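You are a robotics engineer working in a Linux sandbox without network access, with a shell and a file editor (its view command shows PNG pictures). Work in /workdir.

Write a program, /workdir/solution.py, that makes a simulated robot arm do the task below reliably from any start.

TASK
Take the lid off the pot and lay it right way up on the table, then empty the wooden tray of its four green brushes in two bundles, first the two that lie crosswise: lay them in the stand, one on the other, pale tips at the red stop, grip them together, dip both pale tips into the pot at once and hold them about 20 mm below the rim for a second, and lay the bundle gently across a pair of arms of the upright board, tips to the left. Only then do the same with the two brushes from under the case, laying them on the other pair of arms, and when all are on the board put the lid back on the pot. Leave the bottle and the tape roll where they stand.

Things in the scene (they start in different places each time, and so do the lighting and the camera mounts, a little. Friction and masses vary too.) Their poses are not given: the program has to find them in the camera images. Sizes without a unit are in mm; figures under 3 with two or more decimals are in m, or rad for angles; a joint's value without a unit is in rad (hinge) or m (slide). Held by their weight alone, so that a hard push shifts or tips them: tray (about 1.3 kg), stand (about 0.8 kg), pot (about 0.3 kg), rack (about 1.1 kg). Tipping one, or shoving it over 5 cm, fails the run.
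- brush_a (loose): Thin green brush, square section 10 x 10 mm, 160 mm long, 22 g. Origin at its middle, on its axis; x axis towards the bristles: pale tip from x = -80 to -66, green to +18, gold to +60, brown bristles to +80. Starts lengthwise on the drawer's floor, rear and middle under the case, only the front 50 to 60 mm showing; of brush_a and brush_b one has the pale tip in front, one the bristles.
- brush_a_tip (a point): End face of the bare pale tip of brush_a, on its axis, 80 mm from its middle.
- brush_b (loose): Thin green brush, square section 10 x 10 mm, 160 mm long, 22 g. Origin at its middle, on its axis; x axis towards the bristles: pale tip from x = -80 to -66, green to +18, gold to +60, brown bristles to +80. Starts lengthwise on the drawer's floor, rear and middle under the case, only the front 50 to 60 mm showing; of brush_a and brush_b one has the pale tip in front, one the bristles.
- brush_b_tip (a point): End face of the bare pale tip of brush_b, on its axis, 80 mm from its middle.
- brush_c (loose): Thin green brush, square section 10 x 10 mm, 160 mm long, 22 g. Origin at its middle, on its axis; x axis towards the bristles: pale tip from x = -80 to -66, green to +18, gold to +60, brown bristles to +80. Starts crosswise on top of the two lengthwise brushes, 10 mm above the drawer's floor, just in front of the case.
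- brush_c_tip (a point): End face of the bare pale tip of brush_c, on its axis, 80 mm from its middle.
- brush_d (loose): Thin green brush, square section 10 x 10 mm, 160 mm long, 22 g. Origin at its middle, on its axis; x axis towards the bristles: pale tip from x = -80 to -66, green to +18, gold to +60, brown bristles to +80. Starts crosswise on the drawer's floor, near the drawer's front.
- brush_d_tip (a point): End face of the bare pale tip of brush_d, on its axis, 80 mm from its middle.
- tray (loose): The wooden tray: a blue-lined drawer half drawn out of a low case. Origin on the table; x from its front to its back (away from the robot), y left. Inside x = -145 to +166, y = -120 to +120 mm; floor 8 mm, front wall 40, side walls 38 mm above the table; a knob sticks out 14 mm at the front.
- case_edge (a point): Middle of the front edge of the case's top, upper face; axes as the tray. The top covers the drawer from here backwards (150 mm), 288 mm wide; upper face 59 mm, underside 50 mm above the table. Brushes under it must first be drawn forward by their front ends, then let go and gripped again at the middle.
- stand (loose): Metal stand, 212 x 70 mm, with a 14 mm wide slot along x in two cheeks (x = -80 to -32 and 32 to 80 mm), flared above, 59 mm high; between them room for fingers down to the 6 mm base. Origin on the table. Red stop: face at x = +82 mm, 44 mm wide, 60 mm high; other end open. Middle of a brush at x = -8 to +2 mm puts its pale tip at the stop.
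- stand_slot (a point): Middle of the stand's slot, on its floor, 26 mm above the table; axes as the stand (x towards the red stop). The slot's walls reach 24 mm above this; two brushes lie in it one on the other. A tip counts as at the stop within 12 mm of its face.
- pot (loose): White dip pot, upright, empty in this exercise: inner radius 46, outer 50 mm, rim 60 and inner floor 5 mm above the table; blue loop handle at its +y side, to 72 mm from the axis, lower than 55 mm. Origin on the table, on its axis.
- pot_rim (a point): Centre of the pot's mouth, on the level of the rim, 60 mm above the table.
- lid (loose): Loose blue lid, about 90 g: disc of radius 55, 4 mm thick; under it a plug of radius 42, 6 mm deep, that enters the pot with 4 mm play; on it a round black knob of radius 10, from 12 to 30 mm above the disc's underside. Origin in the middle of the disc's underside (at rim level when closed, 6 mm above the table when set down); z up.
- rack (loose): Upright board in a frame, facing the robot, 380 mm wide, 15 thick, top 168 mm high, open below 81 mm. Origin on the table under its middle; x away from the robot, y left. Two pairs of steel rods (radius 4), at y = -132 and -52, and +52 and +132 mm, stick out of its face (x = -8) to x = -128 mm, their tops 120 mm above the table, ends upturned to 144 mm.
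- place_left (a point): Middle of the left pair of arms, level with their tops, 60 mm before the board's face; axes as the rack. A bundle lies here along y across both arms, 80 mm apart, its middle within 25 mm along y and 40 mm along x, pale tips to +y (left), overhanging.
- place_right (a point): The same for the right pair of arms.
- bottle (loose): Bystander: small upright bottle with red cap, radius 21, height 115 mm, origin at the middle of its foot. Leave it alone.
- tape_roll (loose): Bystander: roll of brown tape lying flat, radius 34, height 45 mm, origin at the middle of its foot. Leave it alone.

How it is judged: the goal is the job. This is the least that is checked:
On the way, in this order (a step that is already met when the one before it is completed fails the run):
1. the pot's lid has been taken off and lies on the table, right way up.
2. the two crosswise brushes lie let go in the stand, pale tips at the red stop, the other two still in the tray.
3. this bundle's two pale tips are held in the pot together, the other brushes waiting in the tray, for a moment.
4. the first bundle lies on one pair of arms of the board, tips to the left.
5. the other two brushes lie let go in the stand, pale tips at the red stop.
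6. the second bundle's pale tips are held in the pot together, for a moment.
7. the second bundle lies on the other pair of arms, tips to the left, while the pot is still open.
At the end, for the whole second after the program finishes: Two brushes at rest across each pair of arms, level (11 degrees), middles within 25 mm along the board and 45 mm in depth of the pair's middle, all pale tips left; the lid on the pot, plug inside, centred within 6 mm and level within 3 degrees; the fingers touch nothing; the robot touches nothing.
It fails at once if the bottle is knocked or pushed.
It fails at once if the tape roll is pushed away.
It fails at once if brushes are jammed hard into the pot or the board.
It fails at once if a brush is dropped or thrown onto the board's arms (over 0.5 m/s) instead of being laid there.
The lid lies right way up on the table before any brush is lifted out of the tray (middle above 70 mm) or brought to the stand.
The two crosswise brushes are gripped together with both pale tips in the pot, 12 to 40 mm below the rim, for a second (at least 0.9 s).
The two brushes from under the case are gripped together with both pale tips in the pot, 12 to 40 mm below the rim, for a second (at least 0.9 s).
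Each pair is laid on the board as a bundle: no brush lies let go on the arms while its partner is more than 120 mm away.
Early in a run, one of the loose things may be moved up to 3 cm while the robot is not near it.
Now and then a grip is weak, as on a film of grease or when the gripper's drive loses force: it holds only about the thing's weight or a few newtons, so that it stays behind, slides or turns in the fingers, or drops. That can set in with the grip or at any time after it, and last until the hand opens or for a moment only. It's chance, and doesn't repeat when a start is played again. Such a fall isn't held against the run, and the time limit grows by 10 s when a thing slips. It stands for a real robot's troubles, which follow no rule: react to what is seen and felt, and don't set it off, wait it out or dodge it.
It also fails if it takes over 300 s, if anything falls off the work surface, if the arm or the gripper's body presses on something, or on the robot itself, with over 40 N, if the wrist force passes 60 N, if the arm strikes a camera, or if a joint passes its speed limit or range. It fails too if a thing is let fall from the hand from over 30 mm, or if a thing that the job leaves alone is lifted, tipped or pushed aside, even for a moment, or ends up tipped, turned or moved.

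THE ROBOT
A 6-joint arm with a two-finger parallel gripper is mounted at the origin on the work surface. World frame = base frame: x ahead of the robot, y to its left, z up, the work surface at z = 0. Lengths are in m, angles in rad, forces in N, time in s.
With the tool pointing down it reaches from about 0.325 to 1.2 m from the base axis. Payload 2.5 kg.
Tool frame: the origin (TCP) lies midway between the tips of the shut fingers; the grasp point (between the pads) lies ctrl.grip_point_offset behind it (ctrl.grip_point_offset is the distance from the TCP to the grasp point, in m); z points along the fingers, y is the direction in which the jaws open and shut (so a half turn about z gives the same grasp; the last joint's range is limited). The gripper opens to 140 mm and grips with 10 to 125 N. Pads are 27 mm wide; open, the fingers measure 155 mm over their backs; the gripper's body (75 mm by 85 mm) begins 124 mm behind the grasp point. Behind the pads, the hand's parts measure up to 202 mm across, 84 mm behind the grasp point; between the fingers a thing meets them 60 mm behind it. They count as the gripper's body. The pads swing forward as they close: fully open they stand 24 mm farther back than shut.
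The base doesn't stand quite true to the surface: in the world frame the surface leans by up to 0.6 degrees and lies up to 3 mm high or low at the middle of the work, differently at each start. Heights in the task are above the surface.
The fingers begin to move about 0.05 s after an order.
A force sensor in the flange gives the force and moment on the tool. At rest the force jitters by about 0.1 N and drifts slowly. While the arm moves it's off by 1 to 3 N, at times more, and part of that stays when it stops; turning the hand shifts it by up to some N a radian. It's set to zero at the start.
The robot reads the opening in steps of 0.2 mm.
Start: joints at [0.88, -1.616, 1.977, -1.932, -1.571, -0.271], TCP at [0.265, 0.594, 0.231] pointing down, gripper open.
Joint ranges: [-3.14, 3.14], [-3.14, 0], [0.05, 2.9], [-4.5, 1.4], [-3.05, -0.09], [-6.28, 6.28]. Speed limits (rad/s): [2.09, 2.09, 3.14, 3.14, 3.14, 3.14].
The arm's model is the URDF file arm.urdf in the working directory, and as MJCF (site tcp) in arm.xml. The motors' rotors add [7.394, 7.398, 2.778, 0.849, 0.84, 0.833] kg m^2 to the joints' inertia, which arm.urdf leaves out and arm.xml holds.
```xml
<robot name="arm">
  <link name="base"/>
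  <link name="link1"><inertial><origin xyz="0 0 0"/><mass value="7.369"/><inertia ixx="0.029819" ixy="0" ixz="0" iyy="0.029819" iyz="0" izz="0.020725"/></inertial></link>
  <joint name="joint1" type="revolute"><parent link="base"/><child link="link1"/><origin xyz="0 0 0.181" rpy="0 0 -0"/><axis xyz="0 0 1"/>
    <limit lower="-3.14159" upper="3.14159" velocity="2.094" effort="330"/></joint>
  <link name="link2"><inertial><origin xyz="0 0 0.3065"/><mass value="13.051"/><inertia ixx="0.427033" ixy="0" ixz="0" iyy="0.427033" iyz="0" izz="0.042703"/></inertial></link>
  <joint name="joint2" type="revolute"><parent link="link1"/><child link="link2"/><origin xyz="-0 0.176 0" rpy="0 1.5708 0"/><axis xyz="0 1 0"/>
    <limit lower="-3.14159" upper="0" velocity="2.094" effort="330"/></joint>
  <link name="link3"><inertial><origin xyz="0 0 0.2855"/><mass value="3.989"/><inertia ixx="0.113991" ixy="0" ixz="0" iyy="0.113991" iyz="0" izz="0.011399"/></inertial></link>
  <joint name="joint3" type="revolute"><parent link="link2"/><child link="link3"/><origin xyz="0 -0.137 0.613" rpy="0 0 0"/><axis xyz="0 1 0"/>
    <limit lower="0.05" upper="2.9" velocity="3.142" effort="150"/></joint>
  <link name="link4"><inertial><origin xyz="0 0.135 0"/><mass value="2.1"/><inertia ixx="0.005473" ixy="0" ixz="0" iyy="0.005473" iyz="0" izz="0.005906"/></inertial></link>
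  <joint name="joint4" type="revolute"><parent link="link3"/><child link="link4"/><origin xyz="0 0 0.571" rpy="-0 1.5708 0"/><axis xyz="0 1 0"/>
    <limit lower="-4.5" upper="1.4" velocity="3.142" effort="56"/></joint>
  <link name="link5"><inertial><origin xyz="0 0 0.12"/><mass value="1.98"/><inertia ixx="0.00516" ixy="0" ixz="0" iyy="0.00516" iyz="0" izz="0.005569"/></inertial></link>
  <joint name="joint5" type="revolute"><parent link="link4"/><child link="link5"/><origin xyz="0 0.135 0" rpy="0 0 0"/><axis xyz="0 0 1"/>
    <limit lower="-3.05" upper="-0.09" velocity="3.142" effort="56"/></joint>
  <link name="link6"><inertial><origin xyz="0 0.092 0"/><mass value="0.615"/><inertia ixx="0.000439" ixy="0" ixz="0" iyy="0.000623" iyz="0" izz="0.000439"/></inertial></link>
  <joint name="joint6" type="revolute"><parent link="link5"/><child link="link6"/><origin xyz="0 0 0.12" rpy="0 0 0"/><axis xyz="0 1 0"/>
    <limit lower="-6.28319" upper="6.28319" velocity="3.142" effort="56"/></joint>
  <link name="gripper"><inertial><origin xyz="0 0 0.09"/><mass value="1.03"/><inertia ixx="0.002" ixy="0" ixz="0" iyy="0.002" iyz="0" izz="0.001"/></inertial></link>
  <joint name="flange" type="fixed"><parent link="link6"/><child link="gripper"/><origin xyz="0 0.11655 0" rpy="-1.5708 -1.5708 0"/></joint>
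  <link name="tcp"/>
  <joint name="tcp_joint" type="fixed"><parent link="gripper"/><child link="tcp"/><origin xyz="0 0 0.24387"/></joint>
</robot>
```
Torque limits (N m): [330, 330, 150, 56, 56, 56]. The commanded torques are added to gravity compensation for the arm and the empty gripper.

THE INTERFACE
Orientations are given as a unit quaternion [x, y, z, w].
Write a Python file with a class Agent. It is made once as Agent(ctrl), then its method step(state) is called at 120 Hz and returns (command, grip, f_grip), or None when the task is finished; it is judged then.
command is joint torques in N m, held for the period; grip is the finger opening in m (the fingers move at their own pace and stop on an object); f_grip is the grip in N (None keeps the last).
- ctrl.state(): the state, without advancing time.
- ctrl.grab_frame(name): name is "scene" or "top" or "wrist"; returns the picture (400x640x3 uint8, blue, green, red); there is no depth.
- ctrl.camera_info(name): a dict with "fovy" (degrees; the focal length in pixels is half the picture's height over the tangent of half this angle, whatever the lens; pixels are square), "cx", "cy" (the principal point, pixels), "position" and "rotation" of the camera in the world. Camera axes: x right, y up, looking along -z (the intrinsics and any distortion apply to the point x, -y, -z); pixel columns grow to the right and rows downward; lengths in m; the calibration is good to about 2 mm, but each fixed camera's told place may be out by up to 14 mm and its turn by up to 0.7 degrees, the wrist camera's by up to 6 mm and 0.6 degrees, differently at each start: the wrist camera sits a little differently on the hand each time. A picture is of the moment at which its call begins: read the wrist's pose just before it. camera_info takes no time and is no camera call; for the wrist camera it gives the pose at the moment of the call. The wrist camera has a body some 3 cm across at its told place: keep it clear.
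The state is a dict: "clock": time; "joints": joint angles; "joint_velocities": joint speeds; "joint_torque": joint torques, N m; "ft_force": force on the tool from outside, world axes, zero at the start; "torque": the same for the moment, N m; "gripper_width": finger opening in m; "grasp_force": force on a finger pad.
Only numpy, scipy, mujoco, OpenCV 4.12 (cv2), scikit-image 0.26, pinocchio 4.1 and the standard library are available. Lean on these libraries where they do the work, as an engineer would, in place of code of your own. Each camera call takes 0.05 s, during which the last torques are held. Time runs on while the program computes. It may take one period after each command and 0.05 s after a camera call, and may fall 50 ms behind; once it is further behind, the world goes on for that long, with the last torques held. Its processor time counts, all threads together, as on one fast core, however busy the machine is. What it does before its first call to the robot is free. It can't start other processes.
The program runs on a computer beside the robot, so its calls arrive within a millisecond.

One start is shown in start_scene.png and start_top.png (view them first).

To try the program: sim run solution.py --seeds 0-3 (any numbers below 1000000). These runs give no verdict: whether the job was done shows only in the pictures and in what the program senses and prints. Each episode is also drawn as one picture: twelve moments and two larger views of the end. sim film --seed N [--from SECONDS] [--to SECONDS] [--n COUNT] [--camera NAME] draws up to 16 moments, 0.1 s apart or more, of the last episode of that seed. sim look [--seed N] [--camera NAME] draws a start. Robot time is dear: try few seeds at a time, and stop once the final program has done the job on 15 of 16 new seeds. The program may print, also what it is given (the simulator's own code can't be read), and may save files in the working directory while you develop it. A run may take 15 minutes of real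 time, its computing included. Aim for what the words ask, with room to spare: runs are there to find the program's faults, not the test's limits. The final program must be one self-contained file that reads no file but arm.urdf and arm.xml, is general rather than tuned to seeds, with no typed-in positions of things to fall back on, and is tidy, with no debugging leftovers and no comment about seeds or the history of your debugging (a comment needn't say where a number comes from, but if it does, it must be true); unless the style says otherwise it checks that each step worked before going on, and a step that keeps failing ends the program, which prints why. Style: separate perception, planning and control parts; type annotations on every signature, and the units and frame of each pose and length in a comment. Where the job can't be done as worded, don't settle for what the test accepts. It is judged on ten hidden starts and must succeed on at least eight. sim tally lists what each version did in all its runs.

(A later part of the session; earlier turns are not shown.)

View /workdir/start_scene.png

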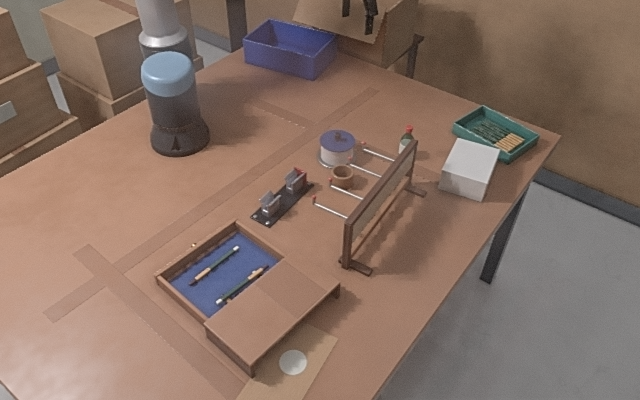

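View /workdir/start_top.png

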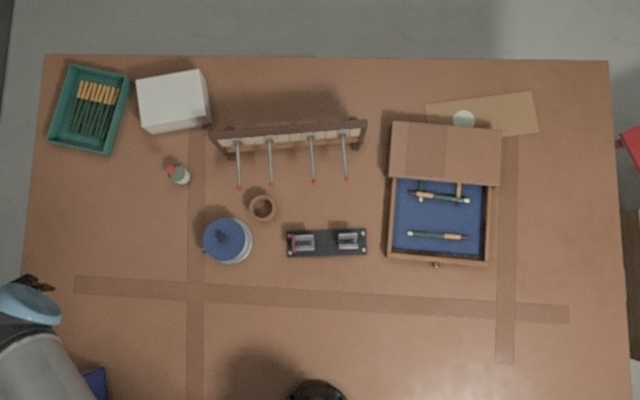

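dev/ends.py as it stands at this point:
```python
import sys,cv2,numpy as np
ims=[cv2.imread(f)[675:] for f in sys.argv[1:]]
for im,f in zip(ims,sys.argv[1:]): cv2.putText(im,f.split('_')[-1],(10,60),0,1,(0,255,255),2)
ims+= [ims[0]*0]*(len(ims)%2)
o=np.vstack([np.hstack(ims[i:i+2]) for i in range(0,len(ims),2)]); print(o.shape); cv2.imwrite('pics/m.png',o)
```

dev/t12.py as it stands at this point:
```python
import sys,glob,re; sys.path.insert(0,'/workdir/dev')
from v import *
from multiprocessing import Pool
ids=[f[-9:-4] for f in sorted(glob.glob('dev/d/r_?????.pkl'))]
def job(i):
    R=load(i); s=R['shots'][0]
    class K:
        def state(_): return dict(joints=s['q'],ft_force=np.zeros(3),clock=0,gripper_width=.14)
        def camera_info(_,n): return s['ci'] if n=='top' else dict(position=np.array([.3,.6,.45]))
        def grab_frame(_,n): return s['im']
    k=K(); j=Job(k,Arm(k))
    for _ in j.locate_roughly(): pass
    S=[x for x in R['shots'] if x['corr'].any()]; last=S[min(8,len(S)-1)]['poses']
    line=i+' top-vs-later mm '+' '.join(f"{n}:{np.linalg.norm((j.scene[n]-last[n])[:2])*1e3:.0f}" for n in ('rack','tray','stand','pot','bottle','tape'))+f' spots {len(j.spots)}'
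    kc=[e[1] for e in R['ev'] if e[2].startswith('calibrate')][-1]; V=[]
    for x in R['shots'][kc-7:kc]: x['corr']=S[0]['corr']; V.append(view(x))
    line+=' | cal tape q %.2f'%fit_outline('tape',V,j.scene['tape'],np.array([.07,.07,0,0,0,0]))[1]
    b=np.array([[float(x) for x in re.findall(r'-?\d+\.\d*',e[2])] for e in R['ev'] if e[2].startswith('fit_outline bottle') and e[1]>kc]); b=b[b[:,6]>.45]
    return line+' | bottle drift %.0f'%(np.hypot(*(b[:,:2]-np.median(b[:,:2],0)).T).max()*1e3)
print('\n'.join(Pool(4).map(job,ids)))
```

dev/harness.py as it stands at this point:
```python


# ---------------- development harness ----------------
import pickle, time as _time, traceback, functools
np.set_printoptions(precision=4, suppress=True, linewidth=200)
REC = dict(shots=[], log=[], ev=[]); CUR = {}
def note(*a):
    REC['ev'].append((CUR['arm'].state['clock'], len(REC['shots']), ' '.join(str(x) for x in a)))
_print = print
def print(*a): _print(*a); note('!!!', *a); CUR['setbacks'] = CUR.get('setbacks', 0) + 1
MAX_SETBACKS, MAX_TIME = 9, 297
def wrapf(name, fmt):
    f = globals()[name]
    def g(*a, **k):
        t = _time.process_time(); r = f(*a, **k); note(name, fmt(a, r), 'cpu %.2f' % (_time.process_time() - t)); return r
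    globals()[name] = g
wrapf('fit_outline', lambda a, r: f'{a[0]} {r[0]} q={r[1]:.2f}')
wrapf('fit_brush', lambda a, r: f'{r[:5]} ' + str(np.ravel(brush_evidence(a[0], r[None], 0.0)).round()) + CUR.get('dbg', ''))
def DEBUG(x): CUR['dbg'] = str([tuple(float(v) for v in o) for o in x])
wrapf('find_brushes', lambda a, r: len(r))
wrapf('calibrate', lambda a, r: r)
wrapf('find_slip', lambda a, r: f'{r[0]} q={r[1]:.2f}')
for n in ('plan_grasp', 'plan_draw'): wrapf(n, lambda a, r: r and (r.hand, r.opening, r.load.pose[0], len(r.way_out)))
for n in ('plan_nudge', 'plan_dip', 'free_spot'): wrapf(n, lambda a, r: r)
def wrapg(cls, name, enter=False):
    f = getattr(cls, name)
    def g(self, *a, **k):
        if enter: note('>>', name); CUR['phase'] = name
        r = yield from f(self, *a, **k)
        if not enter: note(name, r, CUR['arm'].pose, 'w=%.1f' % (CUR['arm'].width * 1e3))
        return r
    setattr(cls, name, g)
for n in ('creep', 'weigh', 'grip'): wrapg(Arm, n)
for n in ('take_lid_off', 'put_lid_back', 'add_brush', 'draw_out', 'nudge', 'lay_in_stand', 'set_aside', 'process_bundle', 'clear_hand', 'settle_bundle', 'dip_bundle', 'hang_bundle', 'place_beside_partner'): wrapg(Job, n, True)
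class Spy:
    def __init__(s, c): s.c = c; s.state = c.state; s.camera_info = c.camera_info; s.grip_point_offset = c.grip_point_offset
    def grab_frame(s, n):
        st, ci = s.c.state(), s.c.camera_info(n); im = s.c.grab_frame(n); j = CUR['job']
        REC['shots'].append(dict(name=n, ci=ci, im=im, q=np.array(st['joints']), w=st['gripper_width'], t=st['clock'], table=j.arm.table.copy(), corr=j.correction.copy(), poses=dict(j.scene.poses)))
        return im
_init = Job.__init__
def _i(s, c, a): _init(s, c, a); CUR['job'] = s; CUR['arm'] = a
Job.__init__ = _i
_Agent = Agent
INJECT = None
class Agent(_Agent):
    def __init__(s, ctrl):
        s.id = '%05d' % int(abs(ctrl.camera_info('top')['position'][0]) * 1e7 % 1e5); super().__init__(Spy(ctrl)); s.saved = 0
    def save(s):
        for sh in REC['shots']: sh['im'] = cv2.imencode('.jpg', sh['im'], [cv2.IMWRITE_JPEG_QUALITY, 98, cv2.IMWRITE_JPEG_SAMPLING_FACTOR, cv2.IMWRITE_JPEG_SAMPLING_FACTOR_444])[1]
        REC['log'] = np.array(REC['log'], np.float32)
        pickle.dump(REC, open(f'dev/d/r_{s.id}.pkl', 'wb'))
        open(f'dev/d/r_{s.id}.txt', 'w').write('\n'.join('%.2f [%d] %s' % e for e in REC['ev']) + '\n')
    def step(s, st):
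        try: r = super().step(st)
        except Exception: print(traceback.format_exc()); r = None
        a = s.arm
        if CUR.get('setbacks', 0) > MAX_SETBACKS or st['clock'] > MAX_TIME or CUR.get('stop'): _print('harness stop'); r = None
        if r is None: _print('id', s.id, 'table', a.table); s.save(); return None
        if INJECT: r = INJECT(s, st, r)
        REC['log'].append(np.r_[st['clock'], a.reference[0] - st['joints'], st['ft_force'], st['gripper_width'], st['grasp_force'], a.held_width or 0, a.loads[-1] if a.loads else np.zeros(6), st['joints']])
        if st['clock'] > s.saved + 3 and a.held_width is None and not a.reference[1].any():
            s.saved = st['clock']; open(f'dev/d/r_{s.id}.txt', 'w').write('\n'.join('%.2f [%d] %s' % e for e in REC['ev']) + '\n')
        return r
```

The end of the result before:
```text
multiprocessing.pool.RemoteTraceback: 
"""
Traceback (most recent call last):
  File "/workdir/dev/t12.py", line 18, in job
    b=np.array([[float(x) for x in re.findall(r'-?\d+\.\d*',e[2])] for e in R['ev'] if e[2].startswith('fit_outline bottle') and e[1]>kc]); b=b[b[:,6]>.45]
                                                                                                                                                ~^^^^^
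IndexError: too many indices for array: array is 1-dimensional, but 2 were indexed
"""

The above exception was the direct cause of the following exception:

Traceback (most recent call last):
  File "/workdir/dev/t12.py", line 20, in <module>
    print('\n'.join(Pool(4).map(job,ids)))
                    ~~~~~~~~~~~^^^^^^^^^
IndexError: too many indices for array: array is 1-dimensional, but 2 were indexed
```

```bash
cd /workdir && sed -i "s/ and e\[1\]>kc\]); b=b/ and e[1]>=kc]).reshape(-1,8); b=b/; s/%(np.hypot(\*(b\[:,:2\]-np.median(b\[:,:2\],0)).T).max()\*1e3)/%(np.hypot(*(b[:,:2]-np.median(b[:,:2],0)).T).max()*1e3 if len(b) else -1)/" dev/t12.py; OMP_NUM_THREADS=1 python3 dev/t12.py
```

```text
05239 top-vs-later mm rack:7 tray:11 stand:23 pot:8 bottle:8 tape:732 spots 130 | cal tape q 0.84 | bottle drift 3
07683 top-vs-later mm rack:26 tray:12 stand:11 pot:13 bottle:14 tape:18 spots 144 | cal tape q 0.86 | bottle drift 3
08469 top-vs-later mm rack:3 tray:3 stand:22 pot:1 bottle:4 tape:1 spots 129 | cal tape q 0.83 | bottle drift 0
19692 top-vs-later mm rack:33 tray:21 stand:21 pot:22 bottle:20 tape:23 spots 161 | cal tape q 0.84 | bottle drift 3
27925 top-vs-later mm rack:4 tray:4 stand:15 pot:3 bottle:3 tape:5 spots 167 | cal tape q 0.87 | bottle drift 2
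35703 top-vs-later mm rack:16 tray:15 stand:30 pot:16 bottle:15 tape:16 spots 145 | cal tape q 0.85 | bottle drift 4
37036 top-vs-later mm rack:9 tray:17 stand:23 pot:10 bottle:7 tape:8 spots 131 | cal tape q 0.80 | bottle drift 4
43220 top-vs-later mm rack:10 tray:9 stand:20 pot:8 bottle:7 tape:274 spots 151 | cal tape q 0.80 | bottle drift 4
49834 top-vs-later mm rack:19 tray:19 stand:36 pot:20 bottle:22 tape:22 spots 145 | cal tape q 0.82 | bottle drift 0
57412 top-vs-later mm rack:16 tray:3 stand:6 pot:5 bottle:4 tape:5 spots 154 | cal tape q 0.82 | bottle drift 2
58984 top-vs-later mm rack:8 tray:20 stand:21 pot:10 bottle:11 tape:9 spots 131 | cal tape q 0.86 | bottle drift 3
60367 top-vs-later mm rack:25 tray:7 stand:3 pot:3 bottle:2 tape:2 spots 130 | cal tape q 0.86 | bottle drift 4
61772 top-vs-later mm rack:6 tray:11 stand:11 pot:6 bottle:6 tape:5 spots 142 | cal tape q 0.83 | bottle drift 3
74731 top-vs-later mm rack:14 tray:11 stand:29 pot:15 bottle:19 tape:18 spots 138 | cal tape q 0.84 | bottle drift 5
```

```bash
cd /workdir && cat dev/d/r_?????.txt | grep fit_brush | python3 -c "
import sys,re
rows=[]
for l in sys.stdin:
    n=[float(x) for x in re.findall(r'-?\d+\.\d*',l.split('fit_brush')[1])]; rows.append((n[5]/max(n[6],1),n[5],n[6],n[:5]))
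print(len(rows))
for r in sorted(rows):
    if r[1]>=10 and r[0]<.62: print('%.2f'%r[0],r[1:])
"
```

```text
408
0.22 (16.0, 73.0, [0.7402, -0.0392, 0.0729, -1.6552, 0.0141])
0.33 (11.0, 33.0, [0.4192, 0.0292, 0.0228, 1.7007, 0.4862])
0.34 (11.0, 32.0, [0.4162, 0.0094, 0.0361, -1.6051, 0.1717])
0.38 (12.0, 32.0, [0.4358, 0.02, 0.034, 1.6712, 0.4146])
0.38 (11.0, 29.0, [0.4016, -0.0347, 0.0287, 1.8498, 0.3601])
0.38 (11.0, 29.0, [0.4217, -0.0276, 0.015, 1.17, 0.0])
0.41 (32.0, 78.0, [0.4713, 0.1906, 0.015, -1.359, 0.0])
0.41 (12.0, 29.0, [0.446, 0.0025, 0.005, 1.3605, 0.0])
0.43 (12.0, 28.0, [0.4182, 0.0016, 0.0347, 1.5832, 0.2337])
0.43 (12.0, 28.0, [0.4192, 0.0132, 0.0307, -1.9892, 0.3182])
0.43 (10.0, 23.0, [0.4434, 0.0435, 0.0303, 1.8779, 0.2815])
0.44 (14.0, 32.0, [0.4223, 0.0121, 0.0281, -1.9307, 0.3192])
0.44 (11.0, 25.0, [0.4203, 0.0091, 0.0374, 4.3361, 0.1439])
0.45 (10.0, 22.0, [0.4199, 0.2425, 0.0289, 1.9023, 0.352])
0.45 (10.0, 22.0, [0.4548, 0.0248, 0.0347, 1.8247, 0.2341])
0.46 (13.0, 28.0, [0.4822, 0.0253, 0.0269, 1.584, 0.3521])
0.51 (25.0, 49.0, [0.6376, -0.25, 0.013, 0.0009, 0.0])
0.51 (45.0, 88.0, [0.4536, 0.0238, 0.031, -1.5711, 0.0])
0.53 (10.0, 19.0, [0.4395, 0.0229, 0.031, -1.6405, 0.0])
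0.54 (31.0, 57.0, [0.4369, 0.2333, 0.031, -1.3832, 0.0])
0.55 (18.0, 33.0, [0.5885, -0.2687, 0.013, -0.2185, 0.0])
0.55 (30.0, 55.0, [0.6343, -0.3488, 0.013, 3.1307, 0.0])
0.55 (30.0, 55.0, [0.6344, -0.3501, 0.013, 3.1045, 0.0])
0.55 (30.0, 55.0, [0.6347, -0.3501, 0.013, 3.1018, 0.0])
0.55 (31.0, 56.0, [0.6343, -0.3497, 0.013, 3.111, 0.0])
0.56 (14.0, 25.0, [0.4216, -0.0298, 0.0141, 1.1687, -0.1473])
0.56 (31.0, 55.0, [0.4393, 0.2307, 0.031, -1.3874, 0.0])
0.56 (31.0, 55.0, [0.6346, -0.3501, 0.013, 3.0939, 0.0])
0.57 (21.0, 37.0, [0.6353, -0.3494, 0.023, 3.0692, 0.0])
0.57 (40.0, 70.0, [0.6378, -0.2493, 0.013, 0.0159, 0.0])
0.57 (40.0, 70.0, [0.6381, -0.2493, 0.013, 0.0176, 0.0])
0.57 (47.0, 82.0, [0.4521, 0.0226, 0.031, -1.5687, 0.0])
0.58 (50.0, 86.0, [0.4527, 0.0244, 0.031, -1.573, 0.0])
0.59 (10.0, 17.0, [0.7106, 0.2164, 0.005, -1.811, 0.0])
0.61 (19.0, 31.0, [0.438, 0.0175, 0.035, 1.4903, -0.4259])
0.61 (51.0, 83.0, [0.4265, -0.0203, 0.031, -1.629, 0.0])
0.61 (51.0, 83.0, [0.4353, 0.232, 0.031, -1.3844, 0.0])
0.61 (51.0, 83.0, [0.4354, 0.2322, 0.031, -1.3832, 0.0])
0.62 (90.0, 146.0, [0.437, 0.2305, 0.0471, -1.3679, -0.0019])
0.62 (13.0, 21.0, [0.4468, 0.0018, 0.02, 1.3519, -0.1689])
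```

```bash
cd /workdir && awk 'length>120{print FNR}' solution.py; md5sum solution.py; sim run solution.py --seeds 200-203; python3 dev/ends.py $(ls pics/film_*_20[0-3].png); sim tally | tail -1
```

View /workdir/pics/m.png

```text
6778ac4f47e08886e83198246b708dfb  solution.py
seed 200: ran (153.46 s, 4.92 s of it while the program computed)
  peaks (forces smoothed over 0.04 s; joint_speed as a share of its limit): {'wrist_N': 11.44, 'joint_speed': 0.8}
seed 201: ran (164.54 s, 4.98 s of it while the program computed)
  peaks (forces smoothed over 0.04 s; joint_speed as a share of its limit): {'wrist_N': 10.77, 'joint_speed': 0.8}
seed 202: ran (161.69 s, 5.29 s of it while the program computed)
  peaks (forces smoothed over 0.04 s; joint_speed as a share of its limit): {'wrist_N': 13.39, 'joint_speed': 0.8}
seed 203: ran (161.97 s, 4.85 s of it while the program computed)
  peaks (forces smoothed over 0.04 s; joint_speed as a share of its limit): {'wrist_N': 11.18, 'joint_speed': 0.81}
seed 200 drawn, picture: /workdir/pics/film_51_200.png
seed 201 drawn, picture: /workdir/pics/film_51_201.png
seed 202 drawn, picture: /workdir/pics/film_51_202.png
seed 203 drawn, picture: /workdir/pics/film_51_203.png
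4 run
(900, 2400, 3)
version 17, solution.py as it stands: 4 runs, on seeds 200-203; peak wrist force 13 N, highest fall 0 mm, largest shift of a thing to be left alone 0 mm
```

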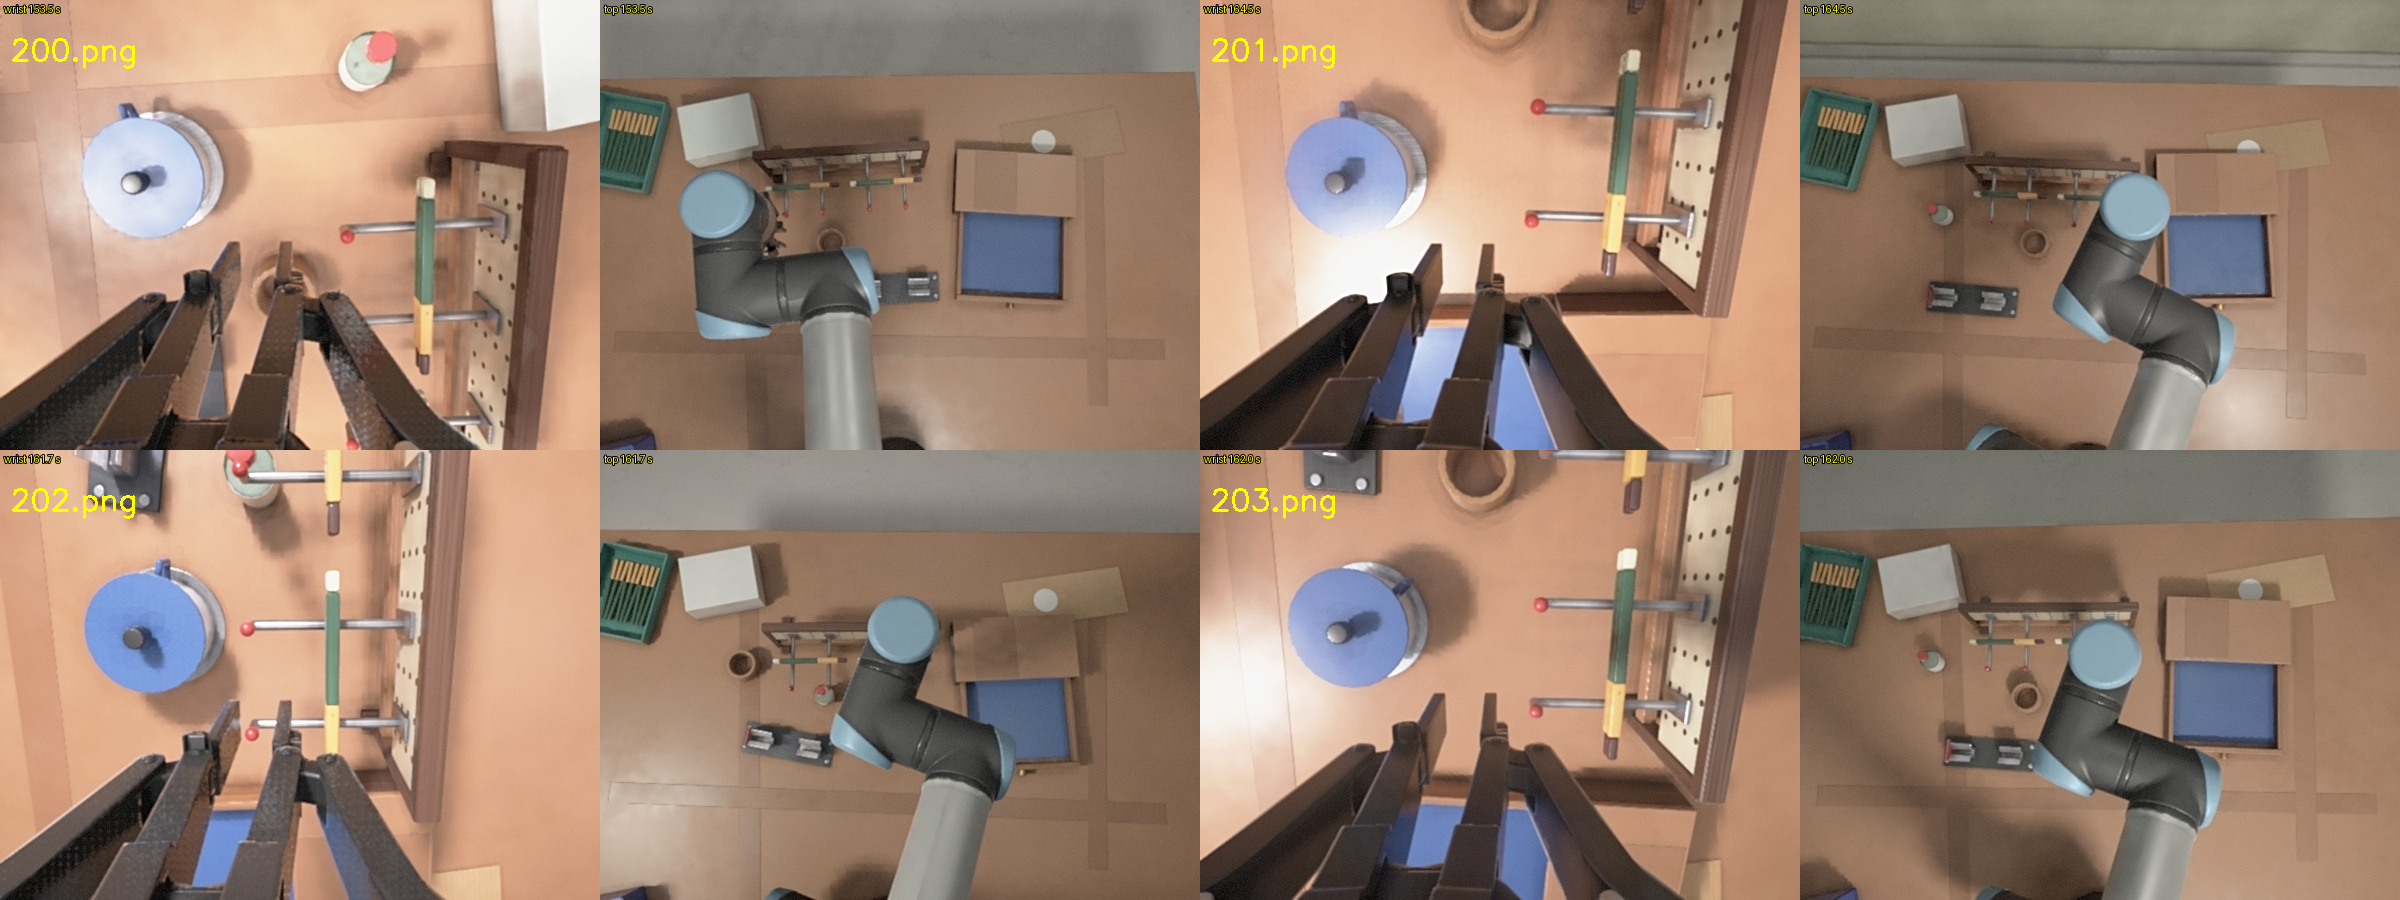

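```bash
cd /workdir && sim run solution.py --seeds 204-207; python3 dev/ends.py $(ls pics/film_*_20[4-7].png); sim tally | tail -1
```

View /workdir/pics/m.png

```text
seed 204: ran (168.77 s, 5.91 s of it while the program computed)
  peaks (forces smoothed over 0.04 s; joint_speed as a share of its limit): {'wrist_N': 9.98, 'joint_speed': 0.8}
  printed:
    56.5 s: trying to lay two brushes in the stand: it slipped out of the fingers
seed 205: ran (221.02 s, 8.66 s of it while the program computed)
  peaks (forces smoothed over 0.04 s; joint_speed as a share of its limit): {'wrist_N': 12.85, 'joint_speed': 0.8}
  printed:
    59.0 s: trying to lay two brushes in the stand: it slid -4 mm and turned -26 degrees in the fingers
    70.1 s: trying to lay two brushes in the stand: it slid -2 mm and turned -17 degrees in the fingers
    146.1 s: trying to lay two brushes in the stand: it slid -1 mm and turned -16 degrees in the fingers
    158.7 s: trying to lay two brushes in the stand: it slid -1 mm and turned -13 degrees in the fingers
    171.0 s: trying to lay two brushes in the stand: it slid -1 mm and turned -14 degrees in the fingers
seed 206: ran (204.45 s, 6.67 s of it while the program computed)
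  peaks (forces smoothed over 0.04 s; joint_speed as a share of its limit): {'wrist_N': 10.78, 'joint_speed': 0.8}
  printed:
    115.7 s: trying to lay two brushes in the stand: the fingers closed to 0.3 mm
    125.4 s: trying to lay two brushes in the stand: the fingers closed to 0.3 mm
    135.1 s: trying to lay two brushes in the stand: the fingers closed to 0.3 mm
    144.8 s: trying to lay two brushes in the stand: the fingers closed to 0.3 mm
seed 207: ran (161.19 s, 5.22 s of it while the program computed)
  peaks (forces smoothed over 0.04 s; joint_speed as a share of its limit): {'wrist_N': 11.67, 'joint_speed': 0.8}
  printed:
    93.5 s: trying to lay two brushes in the stand: it slipped out of the fingers
seed 204 drawn, picture: /workdir/pics/film_55_204.png
seed 205 drawn, picture: /workdir/pics/film_55_205.png
seed 206 drawn, picture: /workdir/pics/film_55_206.png
seed 207 drawn, picture: /workdir/pics/film_55_207.png
4 run
(900, 2400, 3)
version 17, solution.py as it stands: 8 runs, on seeds 200-207; peak wrist force 13 N, highest fall 10 mm, largest shift of a thing to be left alone 0 mm
```

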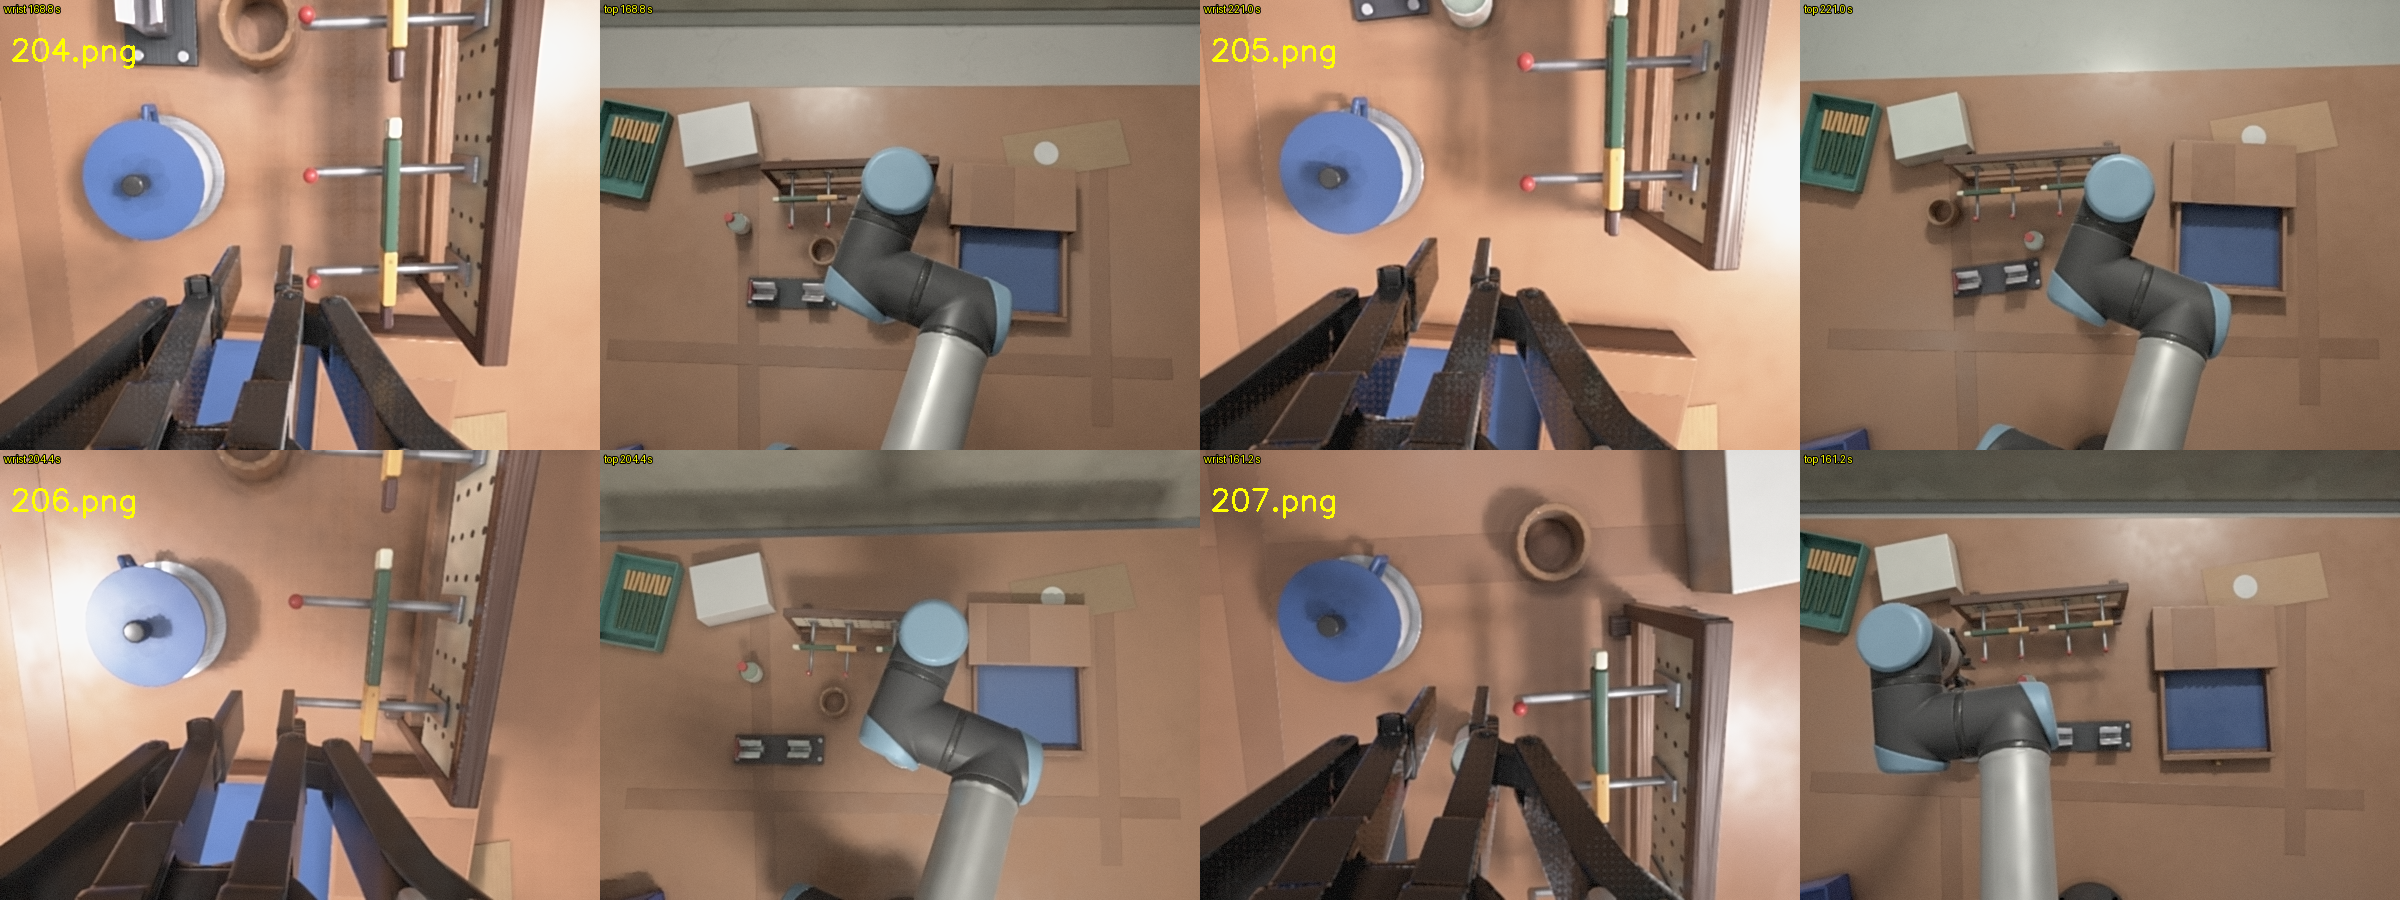

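```bash
cd /workdir && sed 's/^MAX_SETBACKS, MAX_TIME = 9, 297/MAX_SETBACKS, MAX_TIME = 1, 130/' dev/run.py > dev/runs.py; sim run dev/runs.py --seeds 205-206 | tee dev/out.txt; for i in $(grep -oP '^\s+id \K\d+' dev/out.txt); do echo == $i; grep -E "calibrate|find_slip|fit_brush|plan_|!!!|>>" dev/d/r_$i.txt | cut -c1-150 | tail -42; done
```

```text
seed 205: ran (72.18 s, 3.39 s of it while the program computed)
  peaks (forces smoothed over 0.04 s; joint_speed as a share of its limit): {'wrist_N': 11.27, 'joint_speed': 0.8}
  printed:
    59.1 s: trying to lay two brushes in the stand: it slid -1 mm and turned -17 degrees in the fingers
    70.8 s: trying to lay two brushes in the stand: it slid -3 mm and turned -23 degrees in the fingers
    harness stop
    id 20563 table [ 0.      0.     -0.001   0.     -0.0006  0.0015]
seed 206: ran (104.95 s, 4.08 s of it while the program computed)
  peaks (forces smoothed over 0.04 s; joint_speed as a share of its limit): {'wrist_N': 10.87, 'joint_speed': 0.8}
  printed:
    94.0 s: trying to lay two brushes in the stand: the fingers closed to 0.3 mm
    103.6 s: trying to lay two brushes in the stand: the fingers closed to 0.3 mm
    harness stop
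    id 68129 table [ 0.      0.     -0.0063  0.     -0.0069 -0.001 ]
seed 205 drawn, picture: /workdir/pics/film_57_205.png
seed 206 drawn, picture: /workdir/pics/film_57_206.png
2 run
== 20563
11.43 [8] calibrate (array([ 0.0032,  0.004 ,  0.0048, -0.0059, -0.0006, -0.0016]), array([ 0.7157,  0.1388, -0.0005,  0.0378, -0.    ,  0.0014])) cpu
21.19 [8] >> take_lid_off
26.37 [10] >> set_aside
32.30 [12] >> process_bundle
33.83 [14] >> add_brush
36.53 [16] fit_brush [ 0.4743 -0.3004  0.013  -1.7231  0.    ] [124. 142.] cpu 0.10
36.53 [16] fit_brush [ 0.5803 -0.3059  0.023   1.5038  0.    ] [122. 146.] cpu 0.09
36.53 [16] fit_brush [ 0.6355 -0.3718  0.013  -0.1549  0.    ] [46. 49.] cpu 0.10
36.53 [16] fit_brush [ 0.6485 -0.2655  0.013  -3.1859  0.    ] [28. 40.] cpu 0.09
36.98 [16] plan_grasp (array([ 0.5803, -0.3059,  0.02  ,  4.6454,  0.    ,  0.    ]), 0.024, np.float64(-5.551115123125783e-17), 1) cpu 0.01
41.85 [16] >> lay_in_stand
45.93 [17] find_slip [ 0.0002  0.      0.      0.     -0.0246  0.    ] q=0.84 cpu 0.02
50.44 [19] fit_brush [ 0.4593  0.2452  0.031  -1.4692  0.    ] [58. 83.] cpu 0.10
50.44 [19] fit_brush [ 0.4582  0.2463  0.0272  1.821  -0.0522] [ 5. 10.] cpu 0.10
50.77 [19] >> add_brush
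53.48 [21] fit_brush [ 0.4742 -0.3004  0.013  -1.7244  0.    ] [124. 142.] cpu 0.10
53.48 [21] fit_brush [ 0.6353 -0.371   0.013  -0.1344  0.    ] [65. 70.] cpu 0.09
53.48 [21] fit_brush [ 0.6441 -0.2641  0.013  -3.1579  0.    ] [43. 60.] cpu 0.10
53.94 [21] plan_grasp (array([ 0.4742, -0.3004,  0.01  ,  1.4172,  0.    ,  0.    ]), 0.024, np.float64(-5.551115123125783e-17), 1) cpu 0.02
56.89 [21] >> lay_in_stand
59.08 [22] find_slip [-0.0006  0.      0.      0.     -0.2891  0.    ] q=0.42 cpu 0.02
59.08 [22] !!! 59.1 s: trying to lay two brushes in the stand: it slid -1 mm and turned -17 degrees in the fingers
59.08 [22] >> clear_hand
59.08 [22] >> set_aside
64.64 [24] fit_brush [ 0.3487  0.3441  0.005  -1.5697  0.    ] [70. 88.] cpu 0.11
64.64 [24] fit_brush [ 0.4594  0.2451  0.031  -1.47    0.    ] [58. 83.] cpu 0.09
64.97 [24] >> add_brush
66.54 [26] fit_brush [ 0.3485  0.3437  0.005  -1.5698  0.    ] [121. 146.] cpu 0.09
66.54 [26] fit_brush [ 0.4612  0.2464  0.031  -1.47    0.    ] [39. 57.] cpu 0.08
66.54 [26] fit_brush [ 0.4557  0.257   0.031  -1.47    0.    ] [ 7. 10.] cpu 0.08
66.88 [26] plan_grasp (array([0.3485, 0.3437, 0.002 , 1.5718, 0.    , 0.    ]), 0.024, np.float64(-5.551115123125783e-17), 1) cpu 0.01
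69.86 [26] >> lay_in_stand
70.83 [27] find_slip [-0.0034  0.      0.      0.     -0.4075  0.    ] q=0.47 cpu 0.02
70.83 [27] !!! 70.8 s: trying to lay two brushes in the stand: it slid -3 mm and turned -23 degrees in the fingers
70.83 [27] >> clear_hand
70.83 [27] >> set_aside
== 68129
38.68 [16] fit_brush [ 0.4768 -0.3048  0.013  -1.5907  0.    ] [116. 146.] cpu 0.08
38.68 [16] fit_brush [ 0.6394 -0.2569  0.013   0.0089  0.    ] [41. 45.] cpu 0.08
38.68 [16] fit_brush [ 0.6412 -0.363   0.013  -3.1576  0.    ] [32. 37.] cpu 0.08
39.09 [16] plan_grasp (array([ 0.5725, -0.2987,  0.02  ,  4.7069,  0.    ,  0.    ]), 0.024, np.float64(-5.551115123125783e-17), 1) cpu 0.02
44.00 [16] >> lay_in_stand
48.33 [17] find_slip [ 0.  0.  0.  0. -0.  0.] q=0.61 cpu 0.03
52.64 [19] fit_brush [ 0.4317  0.2864  0.031  -1.5982  0.    ] [47. 82.] cpu 0.10
52.64 [19] fit_brush [ 0.426   0.3117  0.015  -1.4342  0.    ] [ 7. 16.] cpu 0.10
52.99 [19] >> add_brush
55.77 [21] fit_brush [ 0.4768 -0.3048  0.013  -1.5924  0.    ] [116. 146.] cpu 0.10
55.77 [21] fit_brush [ 0.6398 -0.2573  0.013   0.0029  0.    ] [64. 70.] cpu 0.09
55.77 [21] fit_brush [ 0.6353 -0.3597  0.023  -3.1191  0.    ] [41. 57.] cpu 0.09
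56.17 [21] plan_grasp (array([ 0.4768, -0.3048,  0.01  ,  1.5492,  0.    ,  0.    ]), 0.024, np.float64(-5.551115123125783e-17), 1) cpu 0.01
59.11 [21] >> lay_in_stand
61.45 [22] find_slip [0.0005 0.     0.     0.     0.0026 0.    ] q=0.38 cpu 0.03
65.48 [24] fit_brush [ 0.4323  0.2871  0.041  -1.5991  0.    ] [ 66. 100.] cpu 0.09
65.48 [24] fit_brush [ 0.4332  0.2999  0.041  -1.5991  0.    ] [3. 4.] cpu 0.09
73.60 [29] find_slip [-0.0003  0.      0.      0.      0.003   0.    ] q=0.53 cpu 0.02
73.60 [29] >> dip_bundle
73.60 [29] plan_dip [ 0.4434 -0.0673  0.0893  1.5708  0.8378  0.    ] cpu 0.02
76.52 [30] find_slip [ 0.0002  0.      0.      0.     -0.      0.    ] q=0.67 cpu 0.02
76.52 [30] plan_dip [ 0.4434 -0.0671  0.0892  1.5708  0.8378  0.    ] cpu 0.02
78.33 [31] find_slip [ 0.      0.      0.      0.     -0.0001  0.    ] q=0.63 cpu 0.02
78.78 [31] >> hang_bundle
81.60 [32] find_slip [-0.0004  0.      0.      0.      0.0004  0.    ] q=0.71 cpu 0.03
84.46 [32] >> settle_bundle
85.97 [34] fit_brush [ 0.6486  0.1522  0.135  -1.6144  0.    ] [ 99. 137.] cpu 0.11
86.25 [34] >> process_bundle
87.90 [36] >> add_brush
90.67 [38] fit_brush [ 0.64   -0.2572  0.013   0.0061  0.    ] [64. 70.] cpu 0.10
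90.67 [38] fit_brush [ 0.6351 -0.3599  0.023  -3.1267  0.    ] [40. 57.] cpu 0.09
91.03 [38] >> draw_out
91.03 [38] plan_draw (array([ 0.5711, -0.3609,  0.02  ,  0.0149,  0.    ,  0.    ]), 0.024, np.float64(0.064), 1) cpu 0.01
94.00 [38] !!! 94.0 s: trying to lay two brushes in the stand: the fingers closed to 0.3 mm
94.00 [38] >> clear_hand
97.47 [40] >> add_brush
100.24 [42] fit_brush [ 0.6399 -0.257   0.013   0.0083  0.    ] [64. 70.] cpu 0.10
100.24 [42] fit_brush [ 0.6351 -0.3598  0.023  -3.1238  0.    ] [41. 57.] cpu 0.10
100.62 [42] >> draw_out
100.62 [42] plan_draw (array([ 0.5711, -0.361 ,  0.02  ,  0.0178,  0.    ,  0.    ]), 0.024, np.float64(0.064), 1) cpu 0.01
103.59 [42] !!! 103.6 s: trying to lay two brushes in the stand: the fingers closed to 0.3 mm
103.59 [42] >> clear_hand
```

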